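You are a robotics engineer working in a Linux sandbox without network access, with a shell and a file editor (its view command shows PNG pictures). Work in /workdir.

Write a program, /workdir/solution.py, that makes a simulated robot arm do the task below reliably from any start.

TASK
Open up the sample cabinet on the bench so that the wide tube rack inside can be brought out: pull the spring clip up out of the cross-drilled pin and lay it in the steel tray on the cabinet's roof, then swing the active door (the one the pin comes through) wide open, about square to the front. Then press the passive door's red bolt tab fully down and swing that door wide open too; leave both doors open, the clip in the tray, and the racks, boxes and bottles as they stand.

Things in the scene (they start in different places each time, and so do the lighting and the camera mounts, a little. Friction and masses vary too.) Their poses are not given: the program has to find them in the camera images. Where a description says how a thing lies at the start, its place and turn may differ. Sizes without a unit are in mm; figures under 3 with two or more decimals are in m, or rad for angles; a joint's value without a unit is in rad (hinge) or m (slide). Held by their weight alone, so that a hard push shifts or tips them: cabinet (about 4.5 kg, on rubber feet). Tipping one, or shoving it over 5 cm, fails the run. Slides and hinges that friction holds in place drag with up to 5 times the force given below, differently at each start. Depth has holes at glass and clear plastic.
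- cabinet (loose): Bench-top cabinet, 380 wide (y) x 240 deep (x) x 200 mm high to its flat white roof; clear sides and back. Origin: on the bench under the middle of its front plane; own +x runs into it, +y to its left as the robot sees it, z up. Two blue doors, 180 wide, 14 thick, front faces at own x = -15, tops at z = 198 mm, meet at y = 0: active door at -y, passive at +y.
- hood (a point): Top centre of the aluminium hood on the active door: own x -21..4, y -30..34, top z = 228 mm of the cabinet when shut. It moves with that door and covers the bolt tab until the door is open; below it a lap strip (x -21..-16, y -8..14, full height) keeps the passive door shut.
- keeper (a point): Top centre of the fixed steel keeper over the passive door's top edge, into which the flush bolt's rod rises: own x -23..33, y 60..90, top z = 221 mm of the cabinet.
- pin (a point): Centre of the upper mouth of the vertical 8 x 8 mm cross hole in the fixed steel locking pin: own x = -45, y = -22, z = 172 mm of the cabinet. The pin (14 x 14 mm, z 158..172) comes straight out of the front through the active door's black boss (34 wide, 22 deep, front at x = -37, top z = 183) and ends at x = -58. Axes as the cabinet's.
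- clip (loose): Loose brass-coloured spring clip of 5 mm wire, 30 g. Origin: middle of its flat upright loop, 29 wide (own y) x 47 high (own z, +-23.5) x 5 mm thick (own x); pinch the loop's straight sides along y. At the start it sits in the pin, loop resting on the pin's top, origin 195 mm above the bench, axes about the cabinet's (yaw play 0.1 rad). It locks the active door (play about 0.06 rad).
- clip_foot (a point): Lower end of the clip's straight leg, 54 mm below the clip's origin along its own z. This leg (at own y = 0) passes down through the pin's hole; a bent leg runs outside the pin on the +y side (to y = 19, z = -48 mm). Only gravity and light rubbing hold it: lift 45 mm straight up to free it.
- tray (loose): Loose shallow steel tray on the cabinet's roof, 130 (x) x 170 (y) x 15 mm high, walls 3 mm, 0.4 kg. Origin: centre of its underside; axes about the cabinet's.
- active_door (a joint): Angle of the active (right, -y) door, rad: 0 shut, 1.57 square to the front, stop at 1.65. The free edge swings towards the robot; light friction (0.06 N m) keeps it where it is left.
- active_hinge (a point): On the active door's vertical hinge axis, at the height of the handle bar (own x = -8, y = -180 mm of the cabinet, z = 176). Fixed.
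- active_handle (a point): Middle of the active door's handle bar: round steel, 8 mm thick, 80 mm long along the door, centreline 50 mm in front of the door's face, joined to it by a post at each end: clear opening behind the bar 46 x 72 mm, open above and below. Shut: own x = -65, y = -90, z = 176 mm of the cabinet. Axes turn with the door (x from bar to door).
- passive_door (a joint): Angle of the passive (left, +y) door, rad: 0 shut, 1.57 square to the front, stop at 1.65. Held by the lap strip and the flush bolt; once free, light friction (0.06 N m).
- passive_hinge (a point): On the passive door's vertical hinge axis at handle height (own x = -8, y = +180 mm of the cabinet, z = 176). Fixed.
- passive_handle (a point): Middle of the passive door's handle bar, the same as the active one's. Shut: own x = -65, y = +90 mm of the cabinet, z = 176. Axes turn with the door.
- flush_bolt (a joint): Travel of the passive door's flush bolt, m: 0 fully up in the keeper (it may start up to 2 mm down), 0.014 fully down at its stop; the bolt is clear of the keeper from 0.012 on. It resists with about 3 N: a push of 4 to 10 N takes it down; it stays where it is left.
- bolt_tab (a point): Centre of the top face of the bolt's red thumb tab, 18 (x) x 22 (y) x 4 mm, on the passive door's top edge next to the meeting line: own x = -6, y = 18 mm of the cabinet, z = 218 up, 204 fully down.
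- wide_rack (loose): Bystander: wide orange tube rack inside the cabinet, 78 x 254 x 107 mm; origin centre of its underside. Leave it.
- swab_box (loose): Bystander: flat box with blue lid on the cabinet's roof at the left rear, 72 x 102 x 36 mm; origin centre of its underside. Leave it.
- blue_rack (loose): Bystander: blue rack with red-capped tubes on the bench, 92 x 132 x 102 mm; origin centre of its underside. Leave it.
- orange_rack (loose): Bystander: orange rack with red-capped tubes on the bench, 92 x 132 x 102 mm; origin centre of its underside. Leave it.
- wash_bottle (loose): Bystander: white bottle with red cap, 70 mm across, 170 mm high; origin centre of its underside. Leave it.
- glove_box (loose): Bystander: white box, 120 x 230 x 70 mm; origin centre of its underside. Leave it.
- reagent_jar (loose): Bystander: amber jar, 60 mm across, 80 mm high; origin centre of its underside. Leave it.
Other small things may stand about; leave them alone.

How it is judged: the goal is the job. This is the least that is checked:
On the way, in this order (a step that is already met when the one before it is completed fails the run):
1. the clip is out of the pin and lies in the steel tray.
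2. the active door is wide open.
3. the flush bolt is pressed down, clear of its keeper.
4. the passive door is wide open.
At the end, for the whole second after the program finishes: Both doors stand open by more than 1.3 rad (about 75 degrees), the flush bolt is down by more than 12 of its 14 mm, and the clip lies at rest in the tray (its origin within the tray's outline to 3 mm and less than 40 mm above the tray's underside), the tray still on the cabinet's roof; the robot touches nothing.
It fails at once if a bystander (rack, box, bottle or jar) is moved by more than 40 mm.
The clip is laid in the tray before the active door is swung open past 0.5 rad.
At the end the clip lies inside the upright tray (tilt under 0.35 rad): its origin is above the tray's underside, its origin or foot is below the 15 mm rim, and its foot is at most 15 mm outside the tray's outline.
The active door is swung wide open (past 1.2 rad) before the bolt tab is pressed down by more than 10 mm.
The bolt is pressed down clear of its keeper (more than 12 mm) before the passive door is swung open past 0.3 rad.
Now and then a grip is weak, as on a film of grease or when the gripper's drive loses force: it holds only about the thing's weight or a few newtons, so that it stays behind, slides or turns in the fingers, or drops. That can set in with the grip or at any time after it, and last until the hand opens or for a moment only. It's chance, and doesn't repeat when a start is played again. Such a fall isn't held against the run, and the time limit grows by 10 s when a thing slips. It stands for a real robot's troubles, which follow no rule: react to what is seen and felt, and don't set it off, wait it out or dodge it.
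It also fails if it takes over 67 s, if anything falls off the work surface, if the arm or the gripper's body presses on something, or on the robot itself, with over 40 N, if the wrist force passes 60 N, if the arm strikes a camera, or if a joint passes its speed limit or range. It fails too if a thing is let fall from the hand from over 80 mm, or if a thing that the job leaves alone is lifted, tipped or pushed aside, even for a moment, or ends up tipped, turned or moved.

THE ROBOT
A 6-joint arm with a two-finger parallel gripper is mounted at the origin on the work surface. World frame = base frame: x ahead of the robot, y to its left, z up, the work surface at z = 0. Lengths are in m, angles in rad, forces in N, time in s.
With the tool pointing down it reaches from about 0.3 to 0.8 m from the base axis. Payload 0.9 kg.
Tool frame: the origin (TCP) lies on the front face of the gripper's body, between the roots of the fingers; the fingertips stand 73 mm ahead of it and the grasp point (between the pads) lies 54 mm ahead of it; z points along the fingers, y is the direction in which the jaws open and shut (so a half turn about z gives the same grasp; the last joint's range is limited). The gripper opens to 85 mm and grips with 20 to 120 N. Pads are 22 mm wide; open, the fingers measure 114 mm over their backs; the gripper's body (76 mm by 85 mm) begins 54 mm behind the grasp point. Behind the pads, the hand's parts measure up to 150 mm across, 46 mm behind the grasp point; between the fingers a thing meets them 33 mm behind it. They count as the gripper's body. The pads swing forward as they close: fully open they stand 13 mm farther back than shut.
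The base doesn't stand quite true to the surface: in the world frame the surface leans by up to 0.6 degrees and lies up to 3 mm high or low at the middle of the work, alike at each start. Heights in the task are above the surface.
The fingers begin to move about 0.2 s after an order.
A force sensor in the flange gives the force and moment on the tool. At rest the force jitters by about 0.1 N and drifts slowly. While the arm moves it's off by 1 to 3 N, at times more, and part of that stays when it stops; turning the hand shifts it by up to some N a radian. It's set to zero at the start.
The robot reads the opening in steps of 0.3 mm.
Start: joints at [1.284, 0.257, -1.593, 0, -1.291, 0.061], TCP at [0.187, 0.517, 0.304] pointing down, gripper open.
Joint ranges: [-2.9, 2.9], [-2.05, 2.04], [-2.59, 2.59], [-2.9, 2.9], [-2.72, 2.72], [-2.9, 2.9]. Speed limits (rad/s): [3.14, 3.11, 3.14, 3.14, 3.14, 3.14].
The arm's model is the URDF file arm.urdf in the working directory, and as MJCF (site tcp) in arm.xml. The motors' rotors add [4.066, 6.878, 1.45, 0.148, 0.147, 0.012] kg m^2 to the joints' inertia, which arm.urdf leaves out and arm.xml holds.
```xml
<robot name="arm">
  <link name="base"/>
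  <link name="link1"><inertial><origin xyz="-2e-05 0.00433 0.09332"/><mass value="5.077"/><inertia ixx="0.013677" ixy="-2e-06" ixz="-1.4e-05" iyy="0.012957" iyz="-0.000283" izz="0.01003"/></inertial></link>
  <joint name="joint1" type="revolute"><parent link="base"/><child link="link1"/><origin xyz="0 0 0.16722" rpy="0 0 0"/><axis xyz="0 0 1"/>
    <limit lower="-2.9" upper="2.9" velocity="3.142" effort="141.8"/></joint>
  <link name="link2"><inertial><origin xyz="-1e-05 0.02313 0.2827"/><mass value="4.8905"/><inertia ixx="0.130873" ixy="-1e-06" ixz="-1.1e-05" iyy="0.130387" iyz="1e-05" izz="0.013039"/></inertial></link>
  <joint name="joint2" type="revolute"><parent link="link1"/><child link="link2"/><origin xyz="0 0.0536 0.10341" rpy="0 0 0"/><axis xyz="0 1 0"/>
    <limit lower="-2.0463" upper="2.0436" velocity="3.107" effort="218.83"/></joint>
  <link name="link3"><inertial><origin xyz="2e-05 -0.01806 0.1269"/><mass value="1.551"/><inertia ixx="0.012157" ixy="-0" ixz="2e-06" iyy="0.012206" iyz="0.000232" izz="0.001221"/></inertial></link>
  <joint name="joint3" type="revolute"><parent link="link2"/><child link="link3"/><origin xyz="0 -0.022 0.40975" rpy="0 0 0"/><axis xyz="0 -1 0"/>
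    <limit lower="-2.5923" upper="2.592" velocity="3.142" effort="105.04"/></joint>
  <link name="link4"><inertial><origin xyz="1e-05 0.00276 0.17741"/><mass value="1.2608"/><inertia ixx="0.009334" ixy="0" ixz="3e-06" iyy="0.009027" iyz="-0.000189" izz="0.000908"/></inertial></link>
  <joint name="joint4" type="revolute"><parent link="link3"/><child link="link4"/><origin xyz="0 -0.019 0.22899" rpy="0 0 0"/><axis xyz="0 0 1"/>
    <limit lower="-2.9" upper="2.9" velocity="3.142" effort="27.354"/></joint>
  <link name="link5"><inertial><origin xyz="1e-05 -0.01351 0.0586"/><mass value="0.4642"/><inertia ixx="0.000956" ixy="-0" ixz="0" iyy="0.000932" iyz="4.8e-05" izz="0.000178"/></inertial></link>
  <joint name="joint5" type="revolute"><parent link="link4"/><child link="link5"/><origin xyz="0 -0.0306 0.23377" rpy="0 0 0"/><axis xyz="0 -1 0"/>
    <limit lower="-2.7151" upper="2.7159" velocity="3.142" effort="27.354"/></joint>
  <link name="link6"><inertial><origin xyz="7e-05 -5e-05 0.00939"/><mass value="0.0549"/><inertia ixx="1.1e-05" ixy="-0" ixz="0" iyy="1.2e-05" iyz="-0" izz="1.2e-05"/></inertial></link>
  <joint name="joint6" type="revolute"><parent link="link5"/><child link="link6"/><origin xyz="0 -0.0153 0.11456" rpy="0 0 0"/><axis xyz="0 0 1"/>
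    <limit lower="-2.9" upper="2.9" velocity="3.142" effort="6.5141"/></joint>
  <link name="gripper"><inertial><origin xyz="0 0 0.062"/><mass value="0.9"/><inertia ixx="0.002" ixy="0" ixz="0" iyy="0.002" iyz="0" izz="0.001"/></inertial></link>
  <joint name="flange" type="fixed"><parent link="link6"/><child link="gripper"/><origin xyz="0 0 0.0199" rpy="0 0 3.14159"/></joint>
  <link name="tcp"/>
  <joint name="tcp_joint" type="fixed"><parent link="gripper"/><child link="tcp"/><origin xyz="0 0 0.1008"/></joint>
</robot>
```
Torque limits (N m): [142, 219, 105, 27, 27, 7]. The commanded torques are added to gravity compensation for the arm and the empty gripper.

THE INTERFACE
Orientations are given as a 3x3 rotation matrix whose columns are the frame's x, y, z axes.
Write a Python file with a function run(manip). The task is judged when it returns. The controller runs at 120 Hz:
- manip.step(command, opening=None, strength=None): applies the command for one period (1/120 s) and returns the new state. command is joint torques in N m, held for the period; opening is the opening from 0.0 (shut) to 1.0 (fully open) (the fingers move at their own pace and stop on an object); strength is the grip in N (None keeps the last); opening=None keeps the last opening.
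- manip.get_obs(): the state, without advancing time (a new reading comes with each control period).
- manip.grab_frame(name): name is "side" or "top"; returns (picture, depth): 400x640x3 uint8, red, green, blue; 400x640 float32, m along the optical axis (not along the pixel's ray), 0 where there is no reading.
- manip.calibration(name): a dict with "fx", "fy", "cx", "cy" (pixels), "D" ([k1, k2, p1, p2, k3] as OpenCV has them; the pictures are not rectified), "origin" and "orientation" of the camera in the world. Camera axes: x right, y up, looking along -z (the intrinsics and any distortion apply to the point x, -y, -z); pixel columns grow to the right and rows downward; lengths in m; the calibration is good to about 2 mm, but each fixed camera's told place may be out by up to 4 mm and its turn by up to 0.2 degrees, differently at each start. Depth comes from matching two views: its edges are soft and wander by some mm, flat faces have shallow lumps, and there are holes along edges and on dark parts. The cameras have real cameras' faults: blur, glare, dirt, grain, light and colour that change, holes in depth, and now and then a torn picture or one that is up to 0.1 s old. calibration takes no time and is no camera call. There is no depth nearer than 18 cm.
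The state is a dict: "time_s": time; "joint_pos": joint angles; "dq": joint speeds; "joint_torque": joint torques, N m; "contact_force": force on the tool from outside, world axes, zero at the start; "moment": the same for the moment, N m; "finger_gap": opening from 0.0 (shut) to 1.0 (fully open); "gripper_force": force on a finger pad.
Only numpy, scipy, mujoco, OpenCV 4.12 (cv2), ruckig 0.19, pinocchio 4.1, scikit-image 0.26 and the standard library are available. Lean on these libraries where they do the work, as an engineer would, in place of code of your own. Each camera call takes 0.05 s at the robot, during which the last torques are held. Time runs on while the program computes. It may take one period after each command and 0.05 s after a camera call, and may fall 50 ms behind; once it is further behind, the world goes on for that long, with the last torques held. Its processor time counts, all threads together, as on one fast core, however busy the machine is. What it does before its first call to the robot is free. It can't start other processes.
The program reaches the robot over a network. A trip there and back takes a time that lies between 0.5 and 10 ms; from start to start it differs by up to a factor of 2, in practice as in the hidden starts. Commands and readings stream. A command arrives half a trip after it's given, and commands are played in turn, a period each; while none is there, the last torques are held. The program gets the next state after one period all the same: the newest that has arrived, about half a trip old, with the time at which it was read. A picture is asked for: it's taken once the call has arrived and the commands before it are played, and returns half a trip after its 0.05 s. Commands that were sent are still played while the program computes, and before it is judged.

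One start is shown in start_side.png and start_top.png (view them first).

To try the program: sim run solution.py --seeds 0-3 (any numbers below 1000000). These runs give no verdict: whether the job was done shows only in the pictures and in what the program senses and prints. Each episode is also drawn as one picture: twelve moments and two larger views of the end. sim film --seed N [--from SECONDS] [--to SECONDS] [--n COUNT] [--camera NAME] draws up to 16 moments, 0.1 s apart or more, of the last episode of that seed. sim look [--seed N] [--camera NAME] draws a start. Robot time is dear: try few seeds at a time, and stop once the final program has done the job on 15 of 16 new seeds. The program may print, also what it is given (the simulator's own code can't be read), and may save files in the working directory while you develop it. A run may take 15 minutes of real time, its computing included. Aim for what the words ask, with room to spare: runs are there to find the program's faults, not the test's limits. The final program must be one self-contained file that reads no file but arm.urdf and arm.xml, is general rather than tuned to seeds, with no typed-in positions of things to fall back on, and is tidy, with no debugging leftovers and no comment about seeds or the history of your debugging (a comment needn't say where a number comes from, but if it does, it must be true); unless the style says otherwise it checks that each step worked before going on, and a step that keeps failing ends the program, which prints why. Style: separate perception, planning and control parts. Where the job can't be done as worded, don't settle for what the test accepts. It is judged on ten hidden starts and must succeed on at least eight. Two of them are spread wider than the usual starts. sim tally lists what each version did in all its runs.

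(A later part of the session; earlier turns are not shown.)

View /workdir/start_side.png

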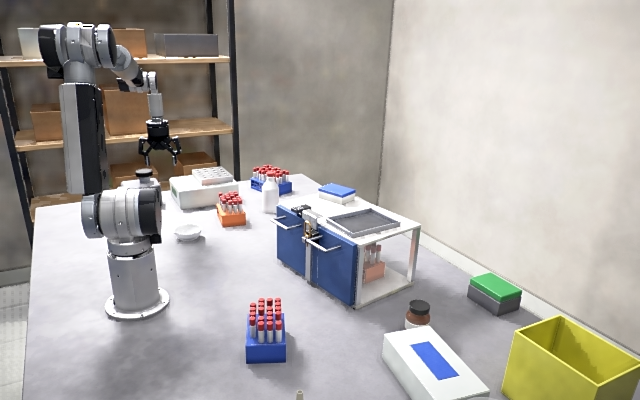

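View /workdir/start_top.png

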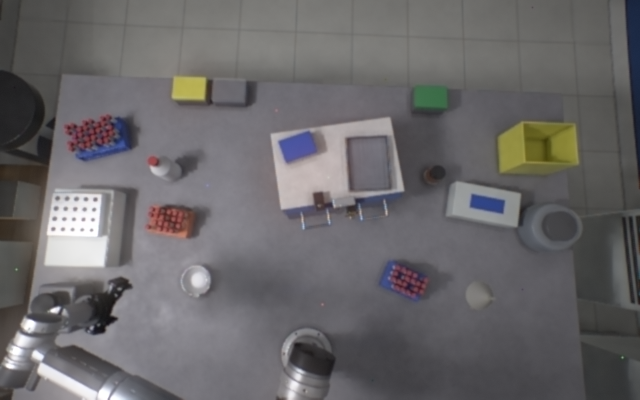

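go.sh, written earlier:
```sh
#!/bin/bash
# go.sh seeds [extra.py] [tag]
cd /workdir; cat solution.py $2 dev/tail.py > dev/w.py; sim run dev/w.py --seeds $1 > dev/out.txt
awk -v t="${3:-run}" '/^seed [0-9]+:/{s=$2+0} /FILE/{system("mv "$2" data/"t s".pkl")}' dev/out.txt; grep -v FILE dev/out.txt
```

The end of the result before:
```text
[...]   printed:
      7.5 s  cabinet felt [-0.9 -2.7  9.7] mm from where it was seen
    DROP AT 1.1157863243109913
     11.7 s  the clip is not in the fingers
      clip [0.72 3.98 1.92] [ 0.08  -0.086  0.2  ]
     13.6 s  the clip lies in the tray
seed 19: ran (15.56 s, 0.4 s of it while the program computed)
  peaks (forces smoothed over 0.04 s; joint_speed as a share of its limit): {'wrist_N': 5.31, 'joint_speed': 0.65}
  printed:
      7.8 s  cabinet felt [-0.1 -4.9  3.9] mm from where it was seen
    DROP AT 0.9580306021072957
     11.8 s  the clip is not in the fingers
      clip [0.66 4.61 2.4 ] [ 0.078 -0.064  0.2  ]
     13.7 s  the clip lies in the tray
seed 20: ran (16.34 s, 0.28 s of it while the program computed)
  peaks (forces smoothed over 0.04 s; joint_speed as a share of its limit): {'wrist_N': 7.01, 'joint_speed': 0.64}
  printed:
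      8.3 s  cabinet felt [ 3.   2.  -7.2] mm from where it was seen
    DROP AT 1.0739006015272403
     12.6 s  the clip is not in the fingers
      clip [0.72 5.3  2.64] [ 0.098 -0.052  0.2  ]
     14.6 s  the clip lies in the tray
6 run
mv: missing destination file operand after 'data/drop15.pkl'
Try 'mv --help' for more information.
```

```bash
cd /workdir; grep 'seed 15 drawn' dev/out.txt; cp $(grep 'seed 15 drawn' dev/out.txt | awk '{print $NF}') pics/a.png; rm -f data/r[0-9]*.pkl data/x*.pkl; du -sh data
```

View /workdir/pics/a.png

```text
seed 15 drawn, picture: /workdir/pics/film_31_15.png
748M	data
```

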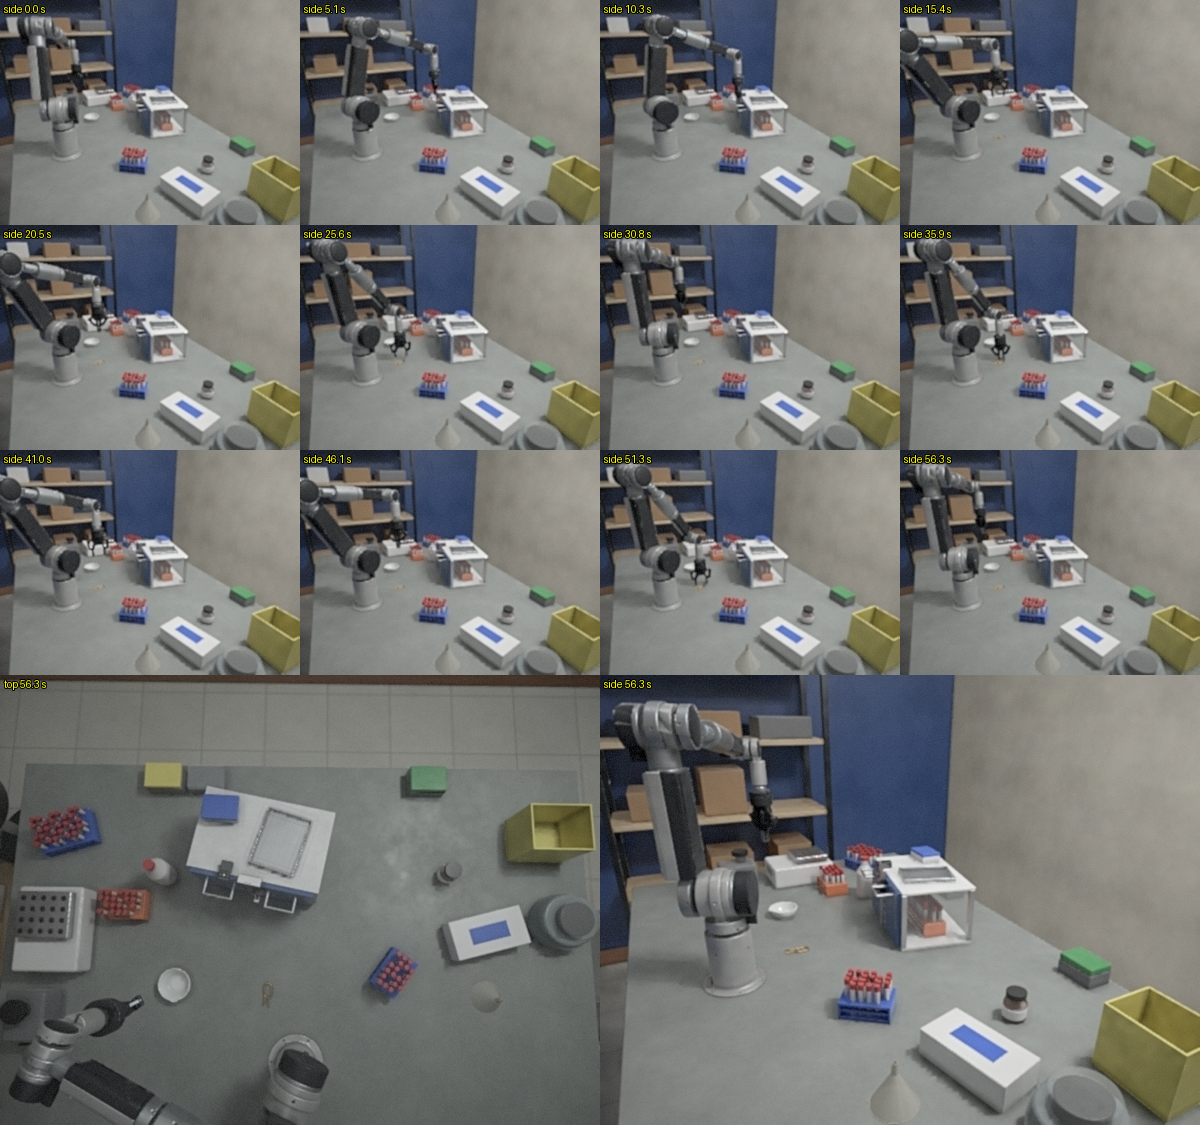

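```bash
cd /workdir; PYTHONPATH=dev python - <<'E'
from ed import Ed
with Ed() as rep:
    rep('((-0.32, DOOR_FACE_X), (-0.32, 0.28), 0.0)','((-0.55, DOOR_FACE_X), (-0.45, 0.45), 0.0)')
    rep('''    """Whether the clip's loop and foot are both within the tray's outline."""''','''    """Whether both ends of the clip are within the tray's outline and at most one is on its rim."""''')
    rep('''    return np.all(abs(ends) < [*TRAY_SIZE / 2 + CLIP_WIRE, TRAY_RIM])''','''    inside = ([*TRAY_SIZE / 2, TRAY_RIM] - abs(ends)).min(axis=1)
    return inside.min() > -CLIP_WIRE and inside.max() > 2 * TRAY_WALL''')
    rep('np.isfinite(seen[:, 2])','(seen[:, 2] < 0.36)')
    rep('probes[0, 0]), standoff))','probes[0, 0]), standoff))')
    rep('self.arm, 0.016','self.arm, 0.018')
E
sed -i 's/s.d\[n\].append(f);return f/len(s.d[n])<15 and s.d[n].append(f);return f/' dev/tail.py
cat > dev/drop2.py <<'E'

# test harness only: let the clip fall once at a random place to exercise the recovery
_set=Job.set_clip_down;_n=[]
def _s(j,place):
    if not _n:
        _n.append(1);r=np.random.default_rng(int(j.cameras[0].frame[0,3]*1e7));k=r.integers(4)
        p=[[-.045,-.022,.306],[-.045,.025,.306],[-.1,r.uniform(-.1,.1),.306],[.07,.12,.306]][k]
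        j.arm.move(j.cabinet@downward(p,r.uniform(-1,1)*(k>1)));print('DROP',p);j.arm.grip(.045);j.arm.grip(0)
    _set(j,place)
Job.set_clip_down=_s
Job.run=lambda j:(j.survey(),j.feel_cabinet(),j.stow_clip())
E
dev/go.sh 21-27 dev/drop2.py drop | grep -v 'blob\|drawn'
```

```text
seed 21: ran (41.08 s, 1.24 s of it while the program computed)
  peaks (forces smoothed over 0.04 s; joint_speed as a share of its limit): {'wrist_N': 5.26, 'joint_speed': 0.57}
  printed:
      8.3 s  cabinet felt [-2.8 -5.7 -0. ] mm from where it was seen
    DROP [0.07, 0.12, 0.306]
     13.0 s  the clip is not in the fingers
      clip [0.31 0.56 4.56] [-0.286  0.426  0.   ]
     17.7 s  the clip is not in the fingers
      clip [0.28 0.25 0.72] [0.162 0.05  0.2  ]
     22.6 s  the clip is not in the fingers
      clip [0.33 0.31 4.44] [0.174 0.08  0.2  ]
     27.4 s  the clip is not in the fingers
      clip [0.34 0.56 4.44] [-0.284  0.424  0.   ]
     32.3 s  the clip is not in the fingers
      clip [0.41 0.75 4.44] [-0.284  0.426  0.   ]
     37.1 s  the clip is not in the fingers
      clip [0.27 0.38 3.24] [-0.252  0.416  0.   ]
     39.0 s  stopped: could not get the clip into the tray in 6 attempts
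seed 22: ran (26.01 s, 0.54 s of it while the program computed)
  peaks (forces smoothed over 0.04 s; joint_speed as a share of its limit): {'wrist_N': 7.74, 'joint_speed': 0.73}
  printed:
      8.6 s  cabinet felt [ 3.3  0.6 -5.6] mm from where it was seen
    DROP [-0.045, -0.022, 0.306]
     12.6 s  the clip is not in the fingers
      clip [0.12 0.08 4.8 ] [-0.002  0.038  0.2  ]
      laid 0.02625245901639344 -0.0008
      clip [0.71 1.75 1.44] [ 0.118 -0.09   0.2  ]
     24.1 s  the clip lies in the tray
seed 23: ran (29.02 s, 0.52 s of it while the program computed)
  peaks (forces smoothed over 0.04 s; joint_speed as a share of its limit): {'wrist_N': 10.3, 'joint_speed': 0.57}
  printed:
      8.2 s  cabinet felt [ 0.9  2.6 -3.3] mm from where it was seen
    DROP [-0.045, 0.025, 0.306]
     12.6 s  the clip is not in the fingers
      clip [0.77 3.71 4.68] [-0.066  0.142  0.   ]
     14.0 s  picking the clip up at [-0.066  0.142  0.   ] of the cabinet
      picked 0.041253864168618266 0.085 [-0.0597  0.123   0.0024] [[-0.57, -0.82, 0.0], [0.29, -0.2, -0.94]]
      laid 0.041253864168618266 -0.0009
      clip [0.77 2.74 4.68] [ 0.136 -0.05   0.2  ]
     27.1 s  the clip lies in the tray
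seed 24: ran (28.96 s, 0.57 s of it while the program computed)
  peaks (forces smoothed over 0.04 s; joint_speed as a share of its limit): {'wrist_N': 10.84, 'joint_speed': 0.64}
  printed:
      8.3 s  cabinet felt [ 4.  -6.   5.1] mm from where it was seen
    DROP [-0.045, 0.025, 0.306]
     12.7 s  the clip is not in the fingers
      clip [0.78 4.42 4.8 ] [-0.076  0.106  0.   ]
     13.9 s  picking the clip up at [-0.076  0.106  0.   ] of the cabinet
      picked 0.03031533957845433 0.085 [-0.069   0.0901  0.0048] [[-0.67, -0.74, 0.0], [0.38, -0.34, -0.86]]
      laid 0.03031533957845433 -0.0009
      clip [0.8  4.2  4.92] [ 0.092 -0.048  0.2  ]
     27.1 s  the clip lies in the tray
seed 25: ran (25.75 s, 0.51 s of it while the program computed)
  peaks (forces smoothed over 0.04 s; joint_speed as a share of its limit): {'wrist_N': 5.76, 'joint_speed': 0.73}
  printed:
      8.3 s  cabinet felt [ 4.  -1.7  4.4] mm from where it was seen
    DROP [-0.045, -0.022, 0.306]
     12.3 s  the clip is not in the fingers
      clip [0.23 0.2  2.04] [-0.354 -0.298  0.   ]
      laid 0.026877517564402813 -0.0007
      clip [0.78 3.64 1.44] [ 0.1   -0.092  0.2  ]
     23.9 s  the clip lies in the tray
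seed 26: ran (65.77 s, 1.33 s of it while the program computed)
  peaks (forces smoothed over 0.04 s; joint_speed as a share of its limit): {'wrist_N': 5.38, 'joint_speed': 0.57}
  printed:
      8.2 s  cabinet felt [ 5.2 -1.   4.2] mm from where it was seen
    DROP [-0.045, 0.025, 0.306]
     12.6 s  the clip is not in the fingers
      clip [0.52 1.11 4.8 ] [-0.03   0.116  0.   ]
     13.9 s  picking the clip up at [-0.03   0.116  0.   ] of the cabinet
     13.9 s  sliding the clip away from the doors
     22.1 s  the hand cannot reach [0.551 0.077 0.009]
      clip [0.52 1.11 4.8 ] [-0.03   0.116  0.   ]
     23.9 s  picking the clip up at [-0.03   0.116  0.   ] of the cabinet
     23.9 s  sliding the clip away from the doors
     32.1 s  the hand cannot reach [0.551 0.077 0.009]
      clip [0.52 1.13 4.8 ] [-0.03   0.116  0.   ]
     33.9 s  picking the clip up at [-0.03   0.116  0.   ] of the cabinet
     33.9 s  sliding the clip away from the doors
     42.0 s  the hand cannot reach [0.551 0.077 0.009]
      clip [0.52 1.11 4.8 ] [-0.03   0.116  0.   ]
     43.8 s  picking the clip up at [-0.03   0.116  0.   ] of the cabinet
     43.8 s  sliding the clip away from the doors
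     52.0 s  the hand cannot reach [0.551 0.077 0.009]
      clip [0.52 1.12 4.8 ] [-0.03   0.116  0.   ]
     53.8 s  picking the clip up at [-0.03   0.116  0.   ] of the cabinet
     53.8 s  sliding the clip away from the doors
     61.9 s  the hand cannot reach [0.551 0.077 0.009]
      clip [0.52 1.13 4.8 ] [-0.03   0.116  0.   ]
     63.7 s  stopped: could not get the clip into the tray in 6 attempts
seed 27: ran (41.58 s, 1.09 s of it while the program computed)
  peaks (forces smoothed over 0.04 s; joint_speed as a share of its limit): {'wrist_N': 6.15, 'joint_speed': 0.66}
  printed:
      7.9 s  cabinet felt [-3.2  1.9  0.1] mm from where it was seen
    DROP [0.07, 0.12, 0.306]
     12.6 s  the clip is not in the fingers
      clip [0.21 0.2  1.32] [-0.194 -0.008  0.   ]
     17.1 s  the clip is not in the fingers
      clip [0.22 0.2  5.16] [-0.208  0.024  0.   ]
     22.2 s  the clip is not in the fingers
      clip [0.24 0.17 2.52] [-0.45   0.402  0.   ]
     27.3 s  the clip is not in the fingers
      clip [0.22 0.19 4.44] [-0.184  0.036  0.   ]
     32.5 s  the clip is not in the fingers
      clip [0.22 0.17 0.96] [-0.486  0.39   0.   ]
     37.6 s  the clip is not in the fingers
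      clip [0.19 0.15 4.32] [-0.21   0.052  0.   ]
     39.6 s  stopped: could not get the clip into the tray in 6 attempts
7 run
```

```bash
cd /workdir; python dev/ov.py drop21:1 drop26:1 drop27:1; python dev/tr.py drop26 13.9 24 40
```

View /workdir/pics/a.png

```text
13.90 [-354.0  469.2  289.0] [ 0.1  0.2  0.0] F [ 0.6 -0.4 -0.7] g 0.0 0
14.74 [-326.2  428.1  286.3] [-2.0  2.8  0.2] F [-0.6  2.9  0.3] g 0.0 0
15.07 [-205.6  248.0  274.1] [-3.4  5.0  0.3] F [ 0.7 -1.6 -0.7] g 0.0 0
15.41 [-121.5  122.3  265.4] [-0.7  1.1  0.1] F [ 0.2 -1.4  0.4] g 0.0 0
15.74 [-117.2  116.2  248.5] [-0.0 -0.2  1.9] F [ 0.3 -0.2  1.6] g 0.0 0
16.07 [-117.3  116.2  166.0] [ 0.0 -0.2  2.0] F [-1.2 -0.2  0.5] g 0.0 0
16.41 [-116.8  116.2  146.6] [-0.1 -0.2  0.0] F [ 0.8 -0.4  0.5] g 0.0 0
16.74 [-107.7  115.9  133.0] [-0.3  0.1  0.4] F [-0.7 -0.6 -0.9] g 0.0 0
17.07 [-96.6 115.8 116.5] [-0.3  0.2  0.4] F [ 1.2  0.2  1.0] g 0.0 0
17.41 [-85.6 115.9 100.0] [-0.3  0.1  0.4] F [ 0.8 -0.3  0.7] g 0.0 0
17.74 [-74.5 115.9  83.5] [-0.3  0.1  0.4] F [-0.1 -1.5 -0.2] g 0.0 0
18.07 [-63.4 116.0  67.1] [-0.3 -0.0  0.4] F [ 1.0  0.4  0.5] g 0.0 0
18.41 [-52.5 116.6  50.5] [-0.2 -0.3  0.4] F [ 0.9  0.4 -0.5] g 0.0 0
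18.74 [-40.8 115.0  34.4] [-0.3  0.1  0.4] F [ 0.5  0.2 -0.2] g 0.0 0
19.07 [-33.5 115.9  22.7] [-0.0 -0.1  0.0] F [ 0.8  0.0 -0.1] g 0.0 0
19.41 [-33.8 115.4  23.2] [ 0.2  0.1  0.1] F [ 0.9  0.1 -0.4] g 0.0 0
19.74 [-43.2 115.7  37.0] [ 0.3 -0.1 -0.3] F [ 0.8 -0.2 -1.1] g 0.0 0
20.07 [-54.3 115.8  53.5] [ 0.2  0.2 -0.4] F [ 1.4 -0.2  0.4] g 0.0 0
20.41 [-65.4 115.9  70.0] [ 0.2  0.1 -0.4] F [ 1.0 -0.2 -1.0] g 0.0 0
20.74 [-76.5 115.8  86.5] [ 0.3  0.2 -0.4] F [ 1.5  0.1 -1.6] g 0.0 0
21.07 [-87.5 115.9 103.0] [ 0.3  0.1 -0.4] F [ 1.4 -0.2 -0.5] g 0.0 0
21.41 [-98.6 116.1 119.5] [ 0.3 -0.1 -0.4] F [ 0.6 -0.4 -0.9] g 0.0 0
21.74 [-109.7  116.1  136.0] [ 0.3 -0.1 -0.4] F [ 0.8 -0.6 -1.2] g 0.0 0
22.07 [-117.2  116.0  147.0] [ 0.0 -0.0  0.0] F [ 1.0 -0.8 -0.5] g 0.0 0
22.41 [-117.2  116.1  186.8] [-0.0 -0.1 -3.1] F [-0.0  0.1 -0.5] g 0.0 0
22.74 [-117.2  115.9  264.8] [ 0.0  0.1  0.1] F [ 0.4 -0.8 -0.0] g 0.0 0
23.07 [-146.8  160.3  268.1] [ 2.0 -3.1 -0.3] F [ 2.0 -3.9 -0.7] g 0.0 0
23.41 [-268.7  342.2  280.3] [ 3.2 -4.9 -0.3] F [ 2.8  0.2 -1.9] g 0.0 0
23.74 [-350.3  464.1  288.7] [ 0.6 -1.0 -0.1] F [-0.3  0.7 -0.5] g 0.0 0
```

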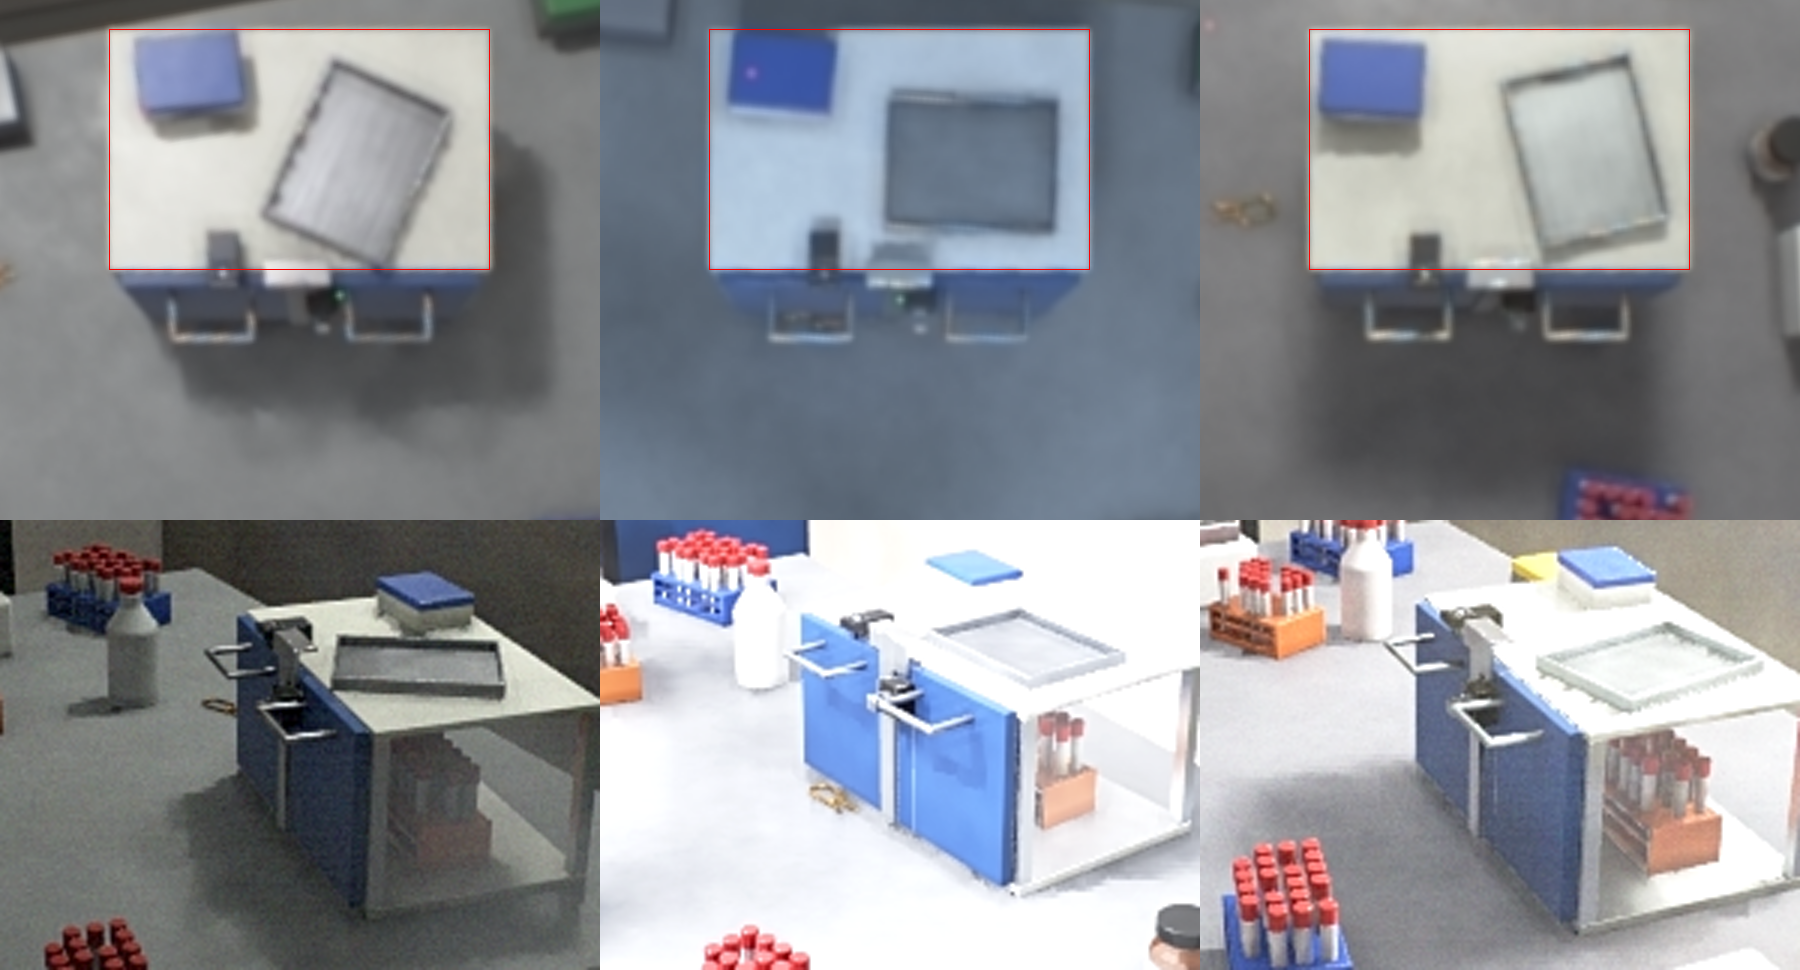

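```bash
cd /workdir; PYTHONPATH=dev python - <<'E'
from ed import Ed
with Ed() as rep:
    rep('BENCH_IN_FRONT = ((-0.55, DOOR_FACE_X), (-0.45, 0.45), 0.0)','BENCH = ((-0.55, 0.35), (-0.48, 0.48), 0.0)')
    rep('ROOF, BENCH_IN_FRONT','ROOF, BENCH')
    a=rep.s.index('    x, y, turn, _bloom =');b=rep.s.index('\n\n\ndef align_side')
    rep(rep.s[a:b],'''    weight = np.clip(fall.max(axis=1) - 0.3, 0, 1)  # washed-out edges have no say
    effect = np.vstack([effect * weight[:, None], np.diag([1, 1, 0.1, 2])])
    found = np.r_[found * weight, np.zeros(4)]
    x, y, turn, _bloom = least_squares(lambda change: effect @ change - found, np.zeros(4),
                                       loss="cauchy", f_scale=search / 8).x
    return cabinet @ pose([x, y, 0], z=turn)''')
    a=rep.s.index('    tall = np.fmax');b=rep.s.index('def lies_in_tray')
    rep(rep.s[a:b],'''    heights = np.nan_to_num(np.fmax(before.points()[..., 2], now.points()[..., 2]) - cabinet[2, 3])
    gained[ndimage.maximum_filter(heights > ROOF_Z + 0.06, 21)] = 0
    ends = apply(cabinet, CLIP_IN_PIN + [[0, 0, CLIP_LOOP / 2], [0, 0, -CLIP_LEG]])
    cv2.line(gained, *np.int32(now.camera.project(ends)).T.tolist(), 0, 13)
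    layers = np.dstack([gained, heights])

    def at(points):
        brass, height = np.moveaxis(now.sample(layers, apply(cabinet, points)), -1, 0)
        return brass * (height < points[..., 2] + 0.08)
    return at


def find_lying_clip(sightings, surfaces):
    """The clip on level surfaces (x range, y range, z), from each camera's new_brass: a pose in the
    cabinet's frame, on the surface under the loop and with x towards the foot. None if nowhere."""
    cell, size, play = 0.002, 65, 20
    span = size + 2 * play
    outlines = [(turn, clip_outline(turn, face, size, cell))
                for turn, face in product(np.arange(0, 2 * np.pi, 0.12), (1, -1))]
    grids = [level_grid(*surface, cell) for surface in surfaces]
    maps = [np.array([sighting(grid + [0, 0, CLIP_WIRE]) for sighting in sightings]) for grid in grids]
    for cameras in ([0, 1], [0], [1]):
        best, clip = 0.0, None
        for grid, each in zip(grids, maps):
            brass = each[cameras].sum(axis=0)
            blobs = cv2.GaussianBlur(brass, None, 0.012 / cell, borderType=cv2.BORDER_CONSTANT)
            top, left = np.unravel_index(blobs.argmax(), blobs.shape)
            window = np.pad(brass, span // 2)[top:top + span, left:left + span]
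            for turn, outline in outlines:
                _, match, _, (column, row) = cv2.minMaxLoc(cv2.matchTemplate(window, outline, cv2.TM_CCORR))
                likeness = match / (np.linalg.norm(window[row:row + size, column:column + size]) + 0.3)
                if likeness > best:
                    best = likeness
                    clip = pose(grid[top, left] + [(row - play) * cell, (column - play) * cell, 0], z=turn)
        print("  clip", cameras, round(best, 2), None if clip is None else clip[:3, 3].round(3))  #DBG
        if best > 0.47:
            return clip
    return None


''')
    rep('''def sliding_stroke(clip):
    """Start and end hand poses that draw a clip away from the foot of the doors with the edge of
    the shut fingertips. The hand leans in under the handles and straightens on the way out."""
    x, y = min(clip[0, 3], DOOR_FACE_X - 0.028), clip[1, 3]
    return [pose([x - out, y, CLIP_WIRE], y=-lean) @ downward([PAD_WIDTH / 2, 0, 0])
            for out, lean in ((0, 0.52), (0.085, 0.2))]
''','''def sliding_strokes(clip):
    """Start and end hand poses that draw a clip away from the foot of the doors with a corner of
    the shut fingertips. The hand leans in under the handles, and sideways to keep the wrist bent."""
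    x, y, z = clip[:3, 3]
    if z == 0 and -0.1 < x < 0 and abs(y) < CABINET_WIDTH / 2 + CLIP_LOOP:
        for side in (1, -1) if y > 0 else (-1, 1):
            corner = downward([PAD_WIDTH / 2, side * 0.007, 0])
            yield [pose([min(x, DOOR_FACE_X - 0.026) - out, y, CLIP_WIRE], y=-lean, x=side * 0.35) @ corner
                   for out, lean in ((0, 0.52), (0.085, 0.3))]
''')
    rep('''        start, end = (self.cabinet @ hand for hand in sliding_stroke(clip))
        outside = raised(end, run_in)
        if clip[2, 3] > 0 or not arm.model.reaches(arm.target, [outside, start, end]):
''','''        for stroke in sliding_strokes(clip):
            start, end = self.cabinet @ stroke
            outside = raised(end, run_in)
            if arm.model.reaches(arm.target, [outside, start, end]):
                break
        else:
''')
    rep('''in straight lines."""
        try:''','''in straight lines without the wrist straightening."""
        try:''')
    rep('''                    joints = self.joints(between, joints)
''','''                    joints = self.joints(between, joints)
                    if abs(joints[4]) < 0.2:
                        return False
''')
    rep('''            try:
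                if clip is None:
                    self.draw_clip()''','''            self.clip_set_down = False
            try:
                if clip is None:
                    self.draw_clip()''')
    rep('''                return self.report("the clip lies in the tray")
''','''                return self.report("the clip lies in the tray")
            if clip is None and self.clip_set_down:
                return self.report("the clip was held until it was set down in the tray, but is not in sight")
''')
    rep('''# in the cabinet's frame

''','''# in the cabinet's frame
        self.clip_set_down = False

''')
    rep('''        arm.grip(arm.gap + 0.02)''','''        self.clip_set_down = arm.gap > EMPTY_GAP
        arm.grip(min(FULL_OPENING, arm.gap + 0.02))''')
    rep('min(1.0, gap / FULL_OPENING)','gap / FULL_OPENING')
E
cat > dev/t.py <<'E'
import sys;sys.path[:0]=['.','dev']
from ov import *
for n,i in [(f'run{s}',1) for s in range(8)]+[(f'drop{s}',1) for s in range(10,28)]:
    d,V=load(n);c=find_cabinet(V[0][0]);sc=align_side_view(V[0][1],c);print('==',n,(within(d['seen'],c[:3,3])*1e3).round(1),round(c[:3,0]@d['seen'][:3,1],4),(within(d['cab'],sc[:3,3])*1e3).round())
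    S=[new_brass(V[0][0],V[i][0],d['seen']),new_brass(V[0][1],V[i][1],sc)]
    find_lying_clip(S,(ROOF,BENCH))
E
python dev/t.py | grep -v blob | sed 's/clip//' | tr -s ' ' | tr '\n' '|' | sed 's/==/\n/g'
```

```text

 run0 [0. 0. 0.] -0.0003 [-4. -9. 0.]| [0, 1] 0.76 [ 0.11 -0.076 0.2 ]|
 run1 [-0. -0. 0.] 0.0001 [-4. -4. -4.]| [0, 1] 0.74 [ 0.114 -0.054 0.2 ]|
 run2 [0. 0. 0.] -0.0002 [-2. 0. 3.]| [0, 1] 0.79 [ 0.122 -0.066 0.2 ]|
 run3 [-0. 0. 0.] 0.0 [ 2. -2. -4.]| [0, 1] 0.79 [ 0.128 -0.064 0.2 ]|
 run4 [ 0. -0.1 0. ] 0.0003 [-11. -16. 4.]| [0, 1] 0.79 [ 0.136 -0.082 0.2 ]|
 run5 [ 0. -0. 0.] 0.0002 [-11. -4. 5.]| [0, 1] 0.72 [ 0.12 -0.074 0.2 ]|
 run6 [ 0. -0. 0.] 0.0001 [-4. -3. 2.]| [0, 1] 0.8 [ 0.132 -0.07 0.2 ]|
 run7 [-0. -0. 0.] 0.0001 [-11. 1. -0.]| [0, 1] 0.73 [ 0.148 -0.09 0.2 ]|
 drop10 [-0. -0. 0.] 0.0003 [-8. -8. 6.]| [0, 1] 0.77 [ 0.14 -0.074 0.2 ]|
 drop11 [ 0. -0. 0.] 0.0 [ -5. -18. 4.]| [0, 1] 0.81 [ 0.104 -0.108 0.2 ]|
 drop12 [0. 0. 0.] 0.0 [-12. -4. 3.]| [0, 1] 0.78 [ 0.132 -0.082 0.2 ]|
 drop13 [-0. -0. 0.] -0.0001 [-3. 0. -2.]| [0, 1] 0.79 [ 0.11 -0.092 0.2 ]|
 drop14 [0. 0. 0.] 0.0001 [-7. -5. -1.]| [0, 1] 0.22 [-0.038 -0.04 0. ]| [0] 0.25 [-0.074 -0.04 0. ]| [1] 0.14 [ 0.024 -0.38 0. ]|
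 drop15 [ 0. -0. 0.] 0.0001 [ -4. -21. -1.]| [0, 1] 0.67 [-0.034 -0.008 0. ]|
 drop16 [ 0. -0. 0.] 0.0003 [ -3. -16. 2.]| [0, 1] 0.68 [ 0.078 -0.034 0.2 ]|
 drop17 [0. 0. 0.] -0.0003 [-6. -2. 1.]| [0, 1] 0.7 [ 0.086 -0.05 0.2 ]|
 drop18 [-0. -0. 0.] 0.0002 [2. 4. 3.]| [0, 1] 0.7 [ 0.074 -0.092 0.2 ]|
 drop19 [0. 0. 0.] -0.0001 [ -5. -23. 5.]| [0, 1] 0.67 [ 0.078 -0.066 0.2 ]|
 drop20 [0. 0. 0.] -0.0002 [-11. -15. 3.]| [0, 1] 0.72 [ 0.098 -0.054 0.2 ]|
 drop21 [-0.1 0. 0. ] 0.0 [-0. 0. -5.]| [0, 1] 0.73 [0.022 0.39 0. ]|
 drop22 [-0. -0. 0.] 0.0 [-15. -3. 3.]| [0, 1] 0.12 [0.024 0.13 0.2 ]| [0] 0.13 [0.024 0.13 0.2 ]| [1] 0.11 [ 0.264 -0.052 0. ]|
 drop23 [0. 0. 0.] -0.0001 [-10. -19. 1.]| [0, 1] 0.78 [-0.066 0.14 0. ]|
 drop24 [-0. 0.1 0. ] -0.0002 [-3. -1. -5.]| [0, 1] 0.78 [-0.076 0.104 0. ]|
 drop25 [ 0. -0. 0.] 0.0002 [-2. -7. 4.]| [0, 1] 0.24 [ 0.338 -0.454 0. ]| [0] 0.23 [-0.104 -0.068 0. ]| [1] 0.24 [0.138 0.14 0.2 ]|
 drop26 [-0. -0. 0.] 0.0001 [-3. -2. 1.]| [0, 1] 0.77 [-0.03 0.112 0. ]|
 drop27 [0. 0. 0.] -0.0001 [-3. -3. -3.]| [0, 1] 0.67 [0.098 0.266 0. ]|
```

```bash
cd /workdir; PYTHONPATH=dev python - <<'E'
from ed import Ed
with Ed() as rep:
    a=rep.s.index('def laying_pose');b=rep.s.index('def pad_retreat')
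    rep(rep.s[a:b],'''def laying_poses(tray):
    """Hand poses that rest the upright-held clip's foot in the tray so that it comes to lie in the
    middle. The hand leans to the right, away from the swab box, or failing that to the front."""
    foot = [0, (CLIP_LEG + CLIP_LOOP / 2) / 2, TRAY_WALL + CLIP_WIRE / 2]
    for lean, turn in product(LAY_LEANS, (0.0, -0.45, -0.9, -1.35)):
        yield pose(tray[:3, 3], z=turn) @ pose(foot, x=lean) @ downward([0, 0, CLIP_LEG - CLIP_BITE], -np.pi / 2)


''')
    rep('LAY_LEAN = 1.0          # brings the clip','LAY_LEANS = (1.0, 0.7)  # bring the clip')
    rep('''        arm.set_gap(CLIP_GAP)
        self.travel(''','''        for hand in laying_poses(self.tray):
            place = self.cabinet @ hand
            if arm.model.reaches(arm.target, [raised(grasp, CLIP_LIFT), raised(place, SET_DOWN), place]):
                break
        else:
            raise StepFailed("the tray is out of reach")
        arm.set_gap(CLIP_GAP)
        self.travel(''')
    rep('self.set_clip_down(laying_pose(self.cabinet, self.tray))','self.set_clip_down(place)')
    rep('raised(place, 0.055)','raised(place, SET_DOWN)');rep('DOWN, 0.056,','DOWN, SET_DOWN + 0.001,');rep('raised(arm.goal, 0.06)','raised(arm.goal, SET_DOWN)')
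    rep('DOOR_OPEN = 1.55 ','SET_DOWN = 0.055        # height from which the clip is lowered into the tray\nDOOR_OPEN = 1.55 ')
    rep('in straight lines without the wrist straightening','in straight lines, elbow and wrist staying bent')
    rep('if abs(joints[4]) < 0.2:','if abs(joints[2]) < 0.7 or abs(joints[4]) < 0.2:')
    rep('''Whether both ends of the clip are within the tray's outline and at most one is on its rim."""''','''Whether the clip's loop is within the tray's walls and its foot no further out than the rim."""''')
    a=rep.s.index('    ends = within(tray');b=rep.s.index('2 * TRAY_WALL\n')+14
    rep(rep.s[a:b],'''    places = within(tray, apply(clip, [[0, 0, 0], [CLIP_LEG, 0, 0]]))
    loop_inside, foot_inside = ([*TRAY_SIZE / 2, TRAY_RIM] - abs(places)).min(axis=1)
    return loop_inside > 2 * TRAY_WALL and foot_inside > -CLIP_WIRE
''')
    rep('''    choices = product(np.arange(-5, 6) * 0.25, np.arange(-4, 5) * 0.18)
    for skew, lean in sorted(choices, key=lambda choice: abs(choice[0]) + 0.5 * abs(choice[1])):''','''    choices = product(np.arange(-5, 6) * 0.25, np.arange(-4, 5) * 0.18, (0, -0.015, 0.035))
    for skew, lean, along in sorted(choices, key=lambda choice: np.abs(choice) @ [1, 0.5, 30]):''')
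    rep('pinch = [0.015 * min(1, abs(skew)),','pinch = [along or 0.015 * min(1, abs(skew)),')
    rep('''        gap = min(FULL_OPENING, 0.056''','''        if along and abs(skew) > 0.3:
            continue
        gap = min(FULL_OPENING, 0.056''')
E
cat > dev/mc.py <<'E'
import sys;sys.path[:0]=['.']
from solution import *
import solution as S
class K(Arm):
    def __init__(s,M): s.model=M;s.target=np.array([1.284,.257,-1.593,0,-1.291,.061]);s.force=np.zeros(3);s.Q=[];s.T=0;s.g=.027
    gap=property(lambda s:s.g);hand=property(lambda s:s.goal);state=property(lambda s:{'time_s':s.T})
    def run(s,k,speed=.6,stop=None): s.Q+=k;s.target=k[-1];s.T+=Trajectory(s.model,k,speed).duration;return True
    def hold(s,t):pass
    def grip(s,g):return .007
S.print=lambda *a:0
M=Model();r=np.random.default_rng(0);R=[]
for i in range(250):
    j=Job.__new__(Job);j.arm=a=K(M);p=r.uniform([.42,-.25,-.4],[.68,.25,.4]);j.cabinet=pose([*p[:2],0],z=p[2]);j.tray=pose([r.uniform(.09,.16),r.uniform(-.11,-.02),.2])
    side=lambda:j.travel(downward(ASIDE,.5))
    try:
        j.travel(j.cabinet@downward([0,.1,.22]));j.draw_clip();side();j.swing_door(ACTIVE,0);side();j.travel(j.cabinet@downward(TAB_UP));j.swing_door(PASSIVE,0);side()
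        Q=abs(np.array(a.Q));R.append([*p,a.T,Q[:,4].min(),Q[:,2].max(),Q[:,5].max()])
    except StepFailed as e: print(p.round(2),round(a.T,1),e)
R=np.array(R);print(R.min(0).round(2),R.max(0).round(2))
E
python dev/mc.py; for s in 21 26-27; do dev/go.sh $s dev/drop2.py drop | grep -v 'drawn'; done
```

```text
[ 0.63 -0.25  0.29] 13.6 the hand cannot reach [ 0.595 -0.491  0.165]
[ 0.59 -0.15  0.35] 14.6 the hand cannot reach [ 0.594 -0.437  0.268]
[ 0.66  0.23 -0.39] 20.2 the hand cannot reach [0.636 0.463 0.165]
[ 0.67 -0.18  0.38] 2.3 the tray is out of reach
[ 0.58 -0.24  0.18] 14.9 the hand cannot reach [ 0.528 -0.518  0.268]
[ 0.55  0.21 -0.35] 20.5 the hand cannot reach [0.548 0.494 0.247]
[ 0.66 -0.23  0.26] 2.4 the tray is out of reach
[ 0.6   0.22 -0.3 ] 20.8 the hand cannot reach [0.58  0.486 0.206]
[ 0.57 -0.25  0.22] 7.8 the hand cannot reach [ 0.596 -0.098  0.287]
[ 0.58  0.23 -0.34] 20.5 the hand cannot reach [0.566 0.496 0.206]
[ 0.61  0.18 -0.29] 20.8 the hand cannot reach [0.592 0.455 0.247]
[ 0.57 -0.19  0.35] 14.6 the hand cannot reach [ 0.57  -0.475  0.268]
[ 0.66 -0.17  0.07] 7.9 the hand cannot reach [ 0.682 -0.13   0.287]
[ 0.43 -0.15  0.36] 22.5 the hand cannot reach [ 0.282 -0.056  0.165]
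[ 0.68 -0.12  0.26] 7.7 the hand cannot reach [ 0.649 -0.018  0.287]
[ 0.6  -0.15  0.38] 14.5 the hand cannot reach [ 0.604 -0.432  0.247]
[ 0.65 -0.23 -0.24] 7.9 the hand cannot reach [ 0.614 -0.106  0.287]
[ 0.58  0.2  -0.26] 20.5 the hand cannot reach [0.557 0.483 0.268]
[ 0.67 -0.21  0.23] 2.5 the tray is out of reach
[ 0.64 -0.24  0.17] 8.1 the hand cannot reach [ 0.657 -0.147  0.296]
[ 0.62  0.18 -0.29] 20.9 the hand cannot reach [0.598 0.456 0.247]
[ 0.68  0.16 -0.3 ] 22.8 the hand cannot reach [0.653 0.416 0.185]
[ 0.63 -0.21  0.33] 2.3 the tray is out of reach
[ 0.51 -0.24  0.34] 15.1 the hand cannot reach [ 0.509 -0.531  0.268]
[ 0.63  0.2  -0.22] 20.9 the hand cannot reach [0.593 0.474 0.247]
[ 0.66 -0.18 -0.32] 7.8 the hand cannot reach [ 0.656 -0.123  0.287]
[ 0.64 -0.12  0.35] 14.3 the hand cannot reach [ 0.637 -0.397  0.247]
[ 0.43 -0.13  0.3 ] 22.1 the hand cannot reach [ 0.289 -0.034  0.165]
[ 0.43 -0.18  0.27] 22.9 the hand cannot reach [ 0.284 -0.065  0.165]
[ 0.6  -0.15  0.37] 14.4 the hand cannot reach [ 0.608 -0.433  0.268]
[ 0.61 -0.22 -0.18] 7.7 the hand cannot reach [ 0.576 -0.094  0.287]
[ 0.51 -0.23  0.39] 15.0 the hand cannot reach [ 0.52  -0.516  0.268]
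[ 0.42 -0.25 -0.39 21.19  0.71  1.91  1.22] [ 0.68  0.25  0.4  34.07  0.86  2.53  2.84]
seed 21: ran (31.43 s, 0.58 s of it while the program computed)
  peaks (forces smoothed over 0.04 s; joint_speed as a share of its limit): {'wrist_N': 7.69, 'joint_speed': 0.54}
  printed:
      8.3 s  cabinet felt [-2.7 -5.7  0. ] mm from where it was seen
    DROP [0.07, 0.12, 0.306]
     13.0 s  the clip is not in the fingers
      clip [0, 1] 0.68 [0.052 0.346 0.   ]
     14.7 s  picking the clip up at [0.052 0.346 0.   ] of the cabinet
      picked 0.026564988290398127 0.056 [0.052  0.3463 0.0005] [[-0.58, -0.81, -0.0], [0.0, 0.0, -1.0]]
      laid 0.026564988290398127 -0.0008
      clip [0, 1] 0.78 [ 0.122 -0.066  0.2  ]
     29.5 s  the clip lies in the tray
1 run
seed 26: ran (37.23 s, 0.83 s of it while the program computed)
  peaks (forces smoothed over 0.04 s; joint_speed as a share of its limit): {'wrist_N': 15.89, 'joint_speed': 0.57}
  printed:
      8.2 s  cabinet felt [ 5.3 -1.   4.1] mm from where it was seen
    DROP [-0.045, 0.025, 0.306]
     12.6 s  the clip is not in the fingers
      clip [0, 1] 0.76 [-0.034  0.112  0.   ]
     13.9 s  picking the clip up at [-0.034  0.112  0.   ] of the cabinet
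     13.9 s  sliding the clip away from the doors
      clip [0, 1] 0.74 [-0.118  0.114  0.   ]
     22.5 s  picking the clip up at [-0.118  0.114  0.   ] of the cabinet
      picked 0.02625245901639344 0.056 [-0.1134  0.1085  0.0024] [[-0.77, -0.63, 0.0], [0.11, -0.14, -0.98]]
      laid 0.02625245901639344 -0.0009
      clip [0, 1] 0.73 [ 0.09  -0.058  0.2  ]
     35.2 s  the clip lies in the tray
seed 27: ran (26.92 s, 0.65 s of it while the program computed)
  peaks (forces smoothed over 0.04 s; joint_speed as a share of its limit): {'wrist_N': 5.97, 'joint_speed': 0.66}
  printed:
      8.0 s  cabinet felt [-3.3  1.8  0.1] mm from where it was seen
    DROP [0.07, 0.12, 0.306]
     12.6 s  the clip is not in the fingers
      clip [0, 1] 0.55 [0.09  0.152 0.2  ]
     14.0 s  picking the clip up at [0.09  0.152 0.2  ] of the cabinet
      picked 0.01875175644028103 0.056 [0.0954 0.1567 0.2016] [[0.66, -0.75, 0.0], [0.13, 0.12, -0.98]]
      laid 0.01875175644028103 -0.0008
      clip [0, 1] 0.76 [ 0.14  -0.048  0.2  ]
     24.9 s  the clip lies in the tray
2 run
```

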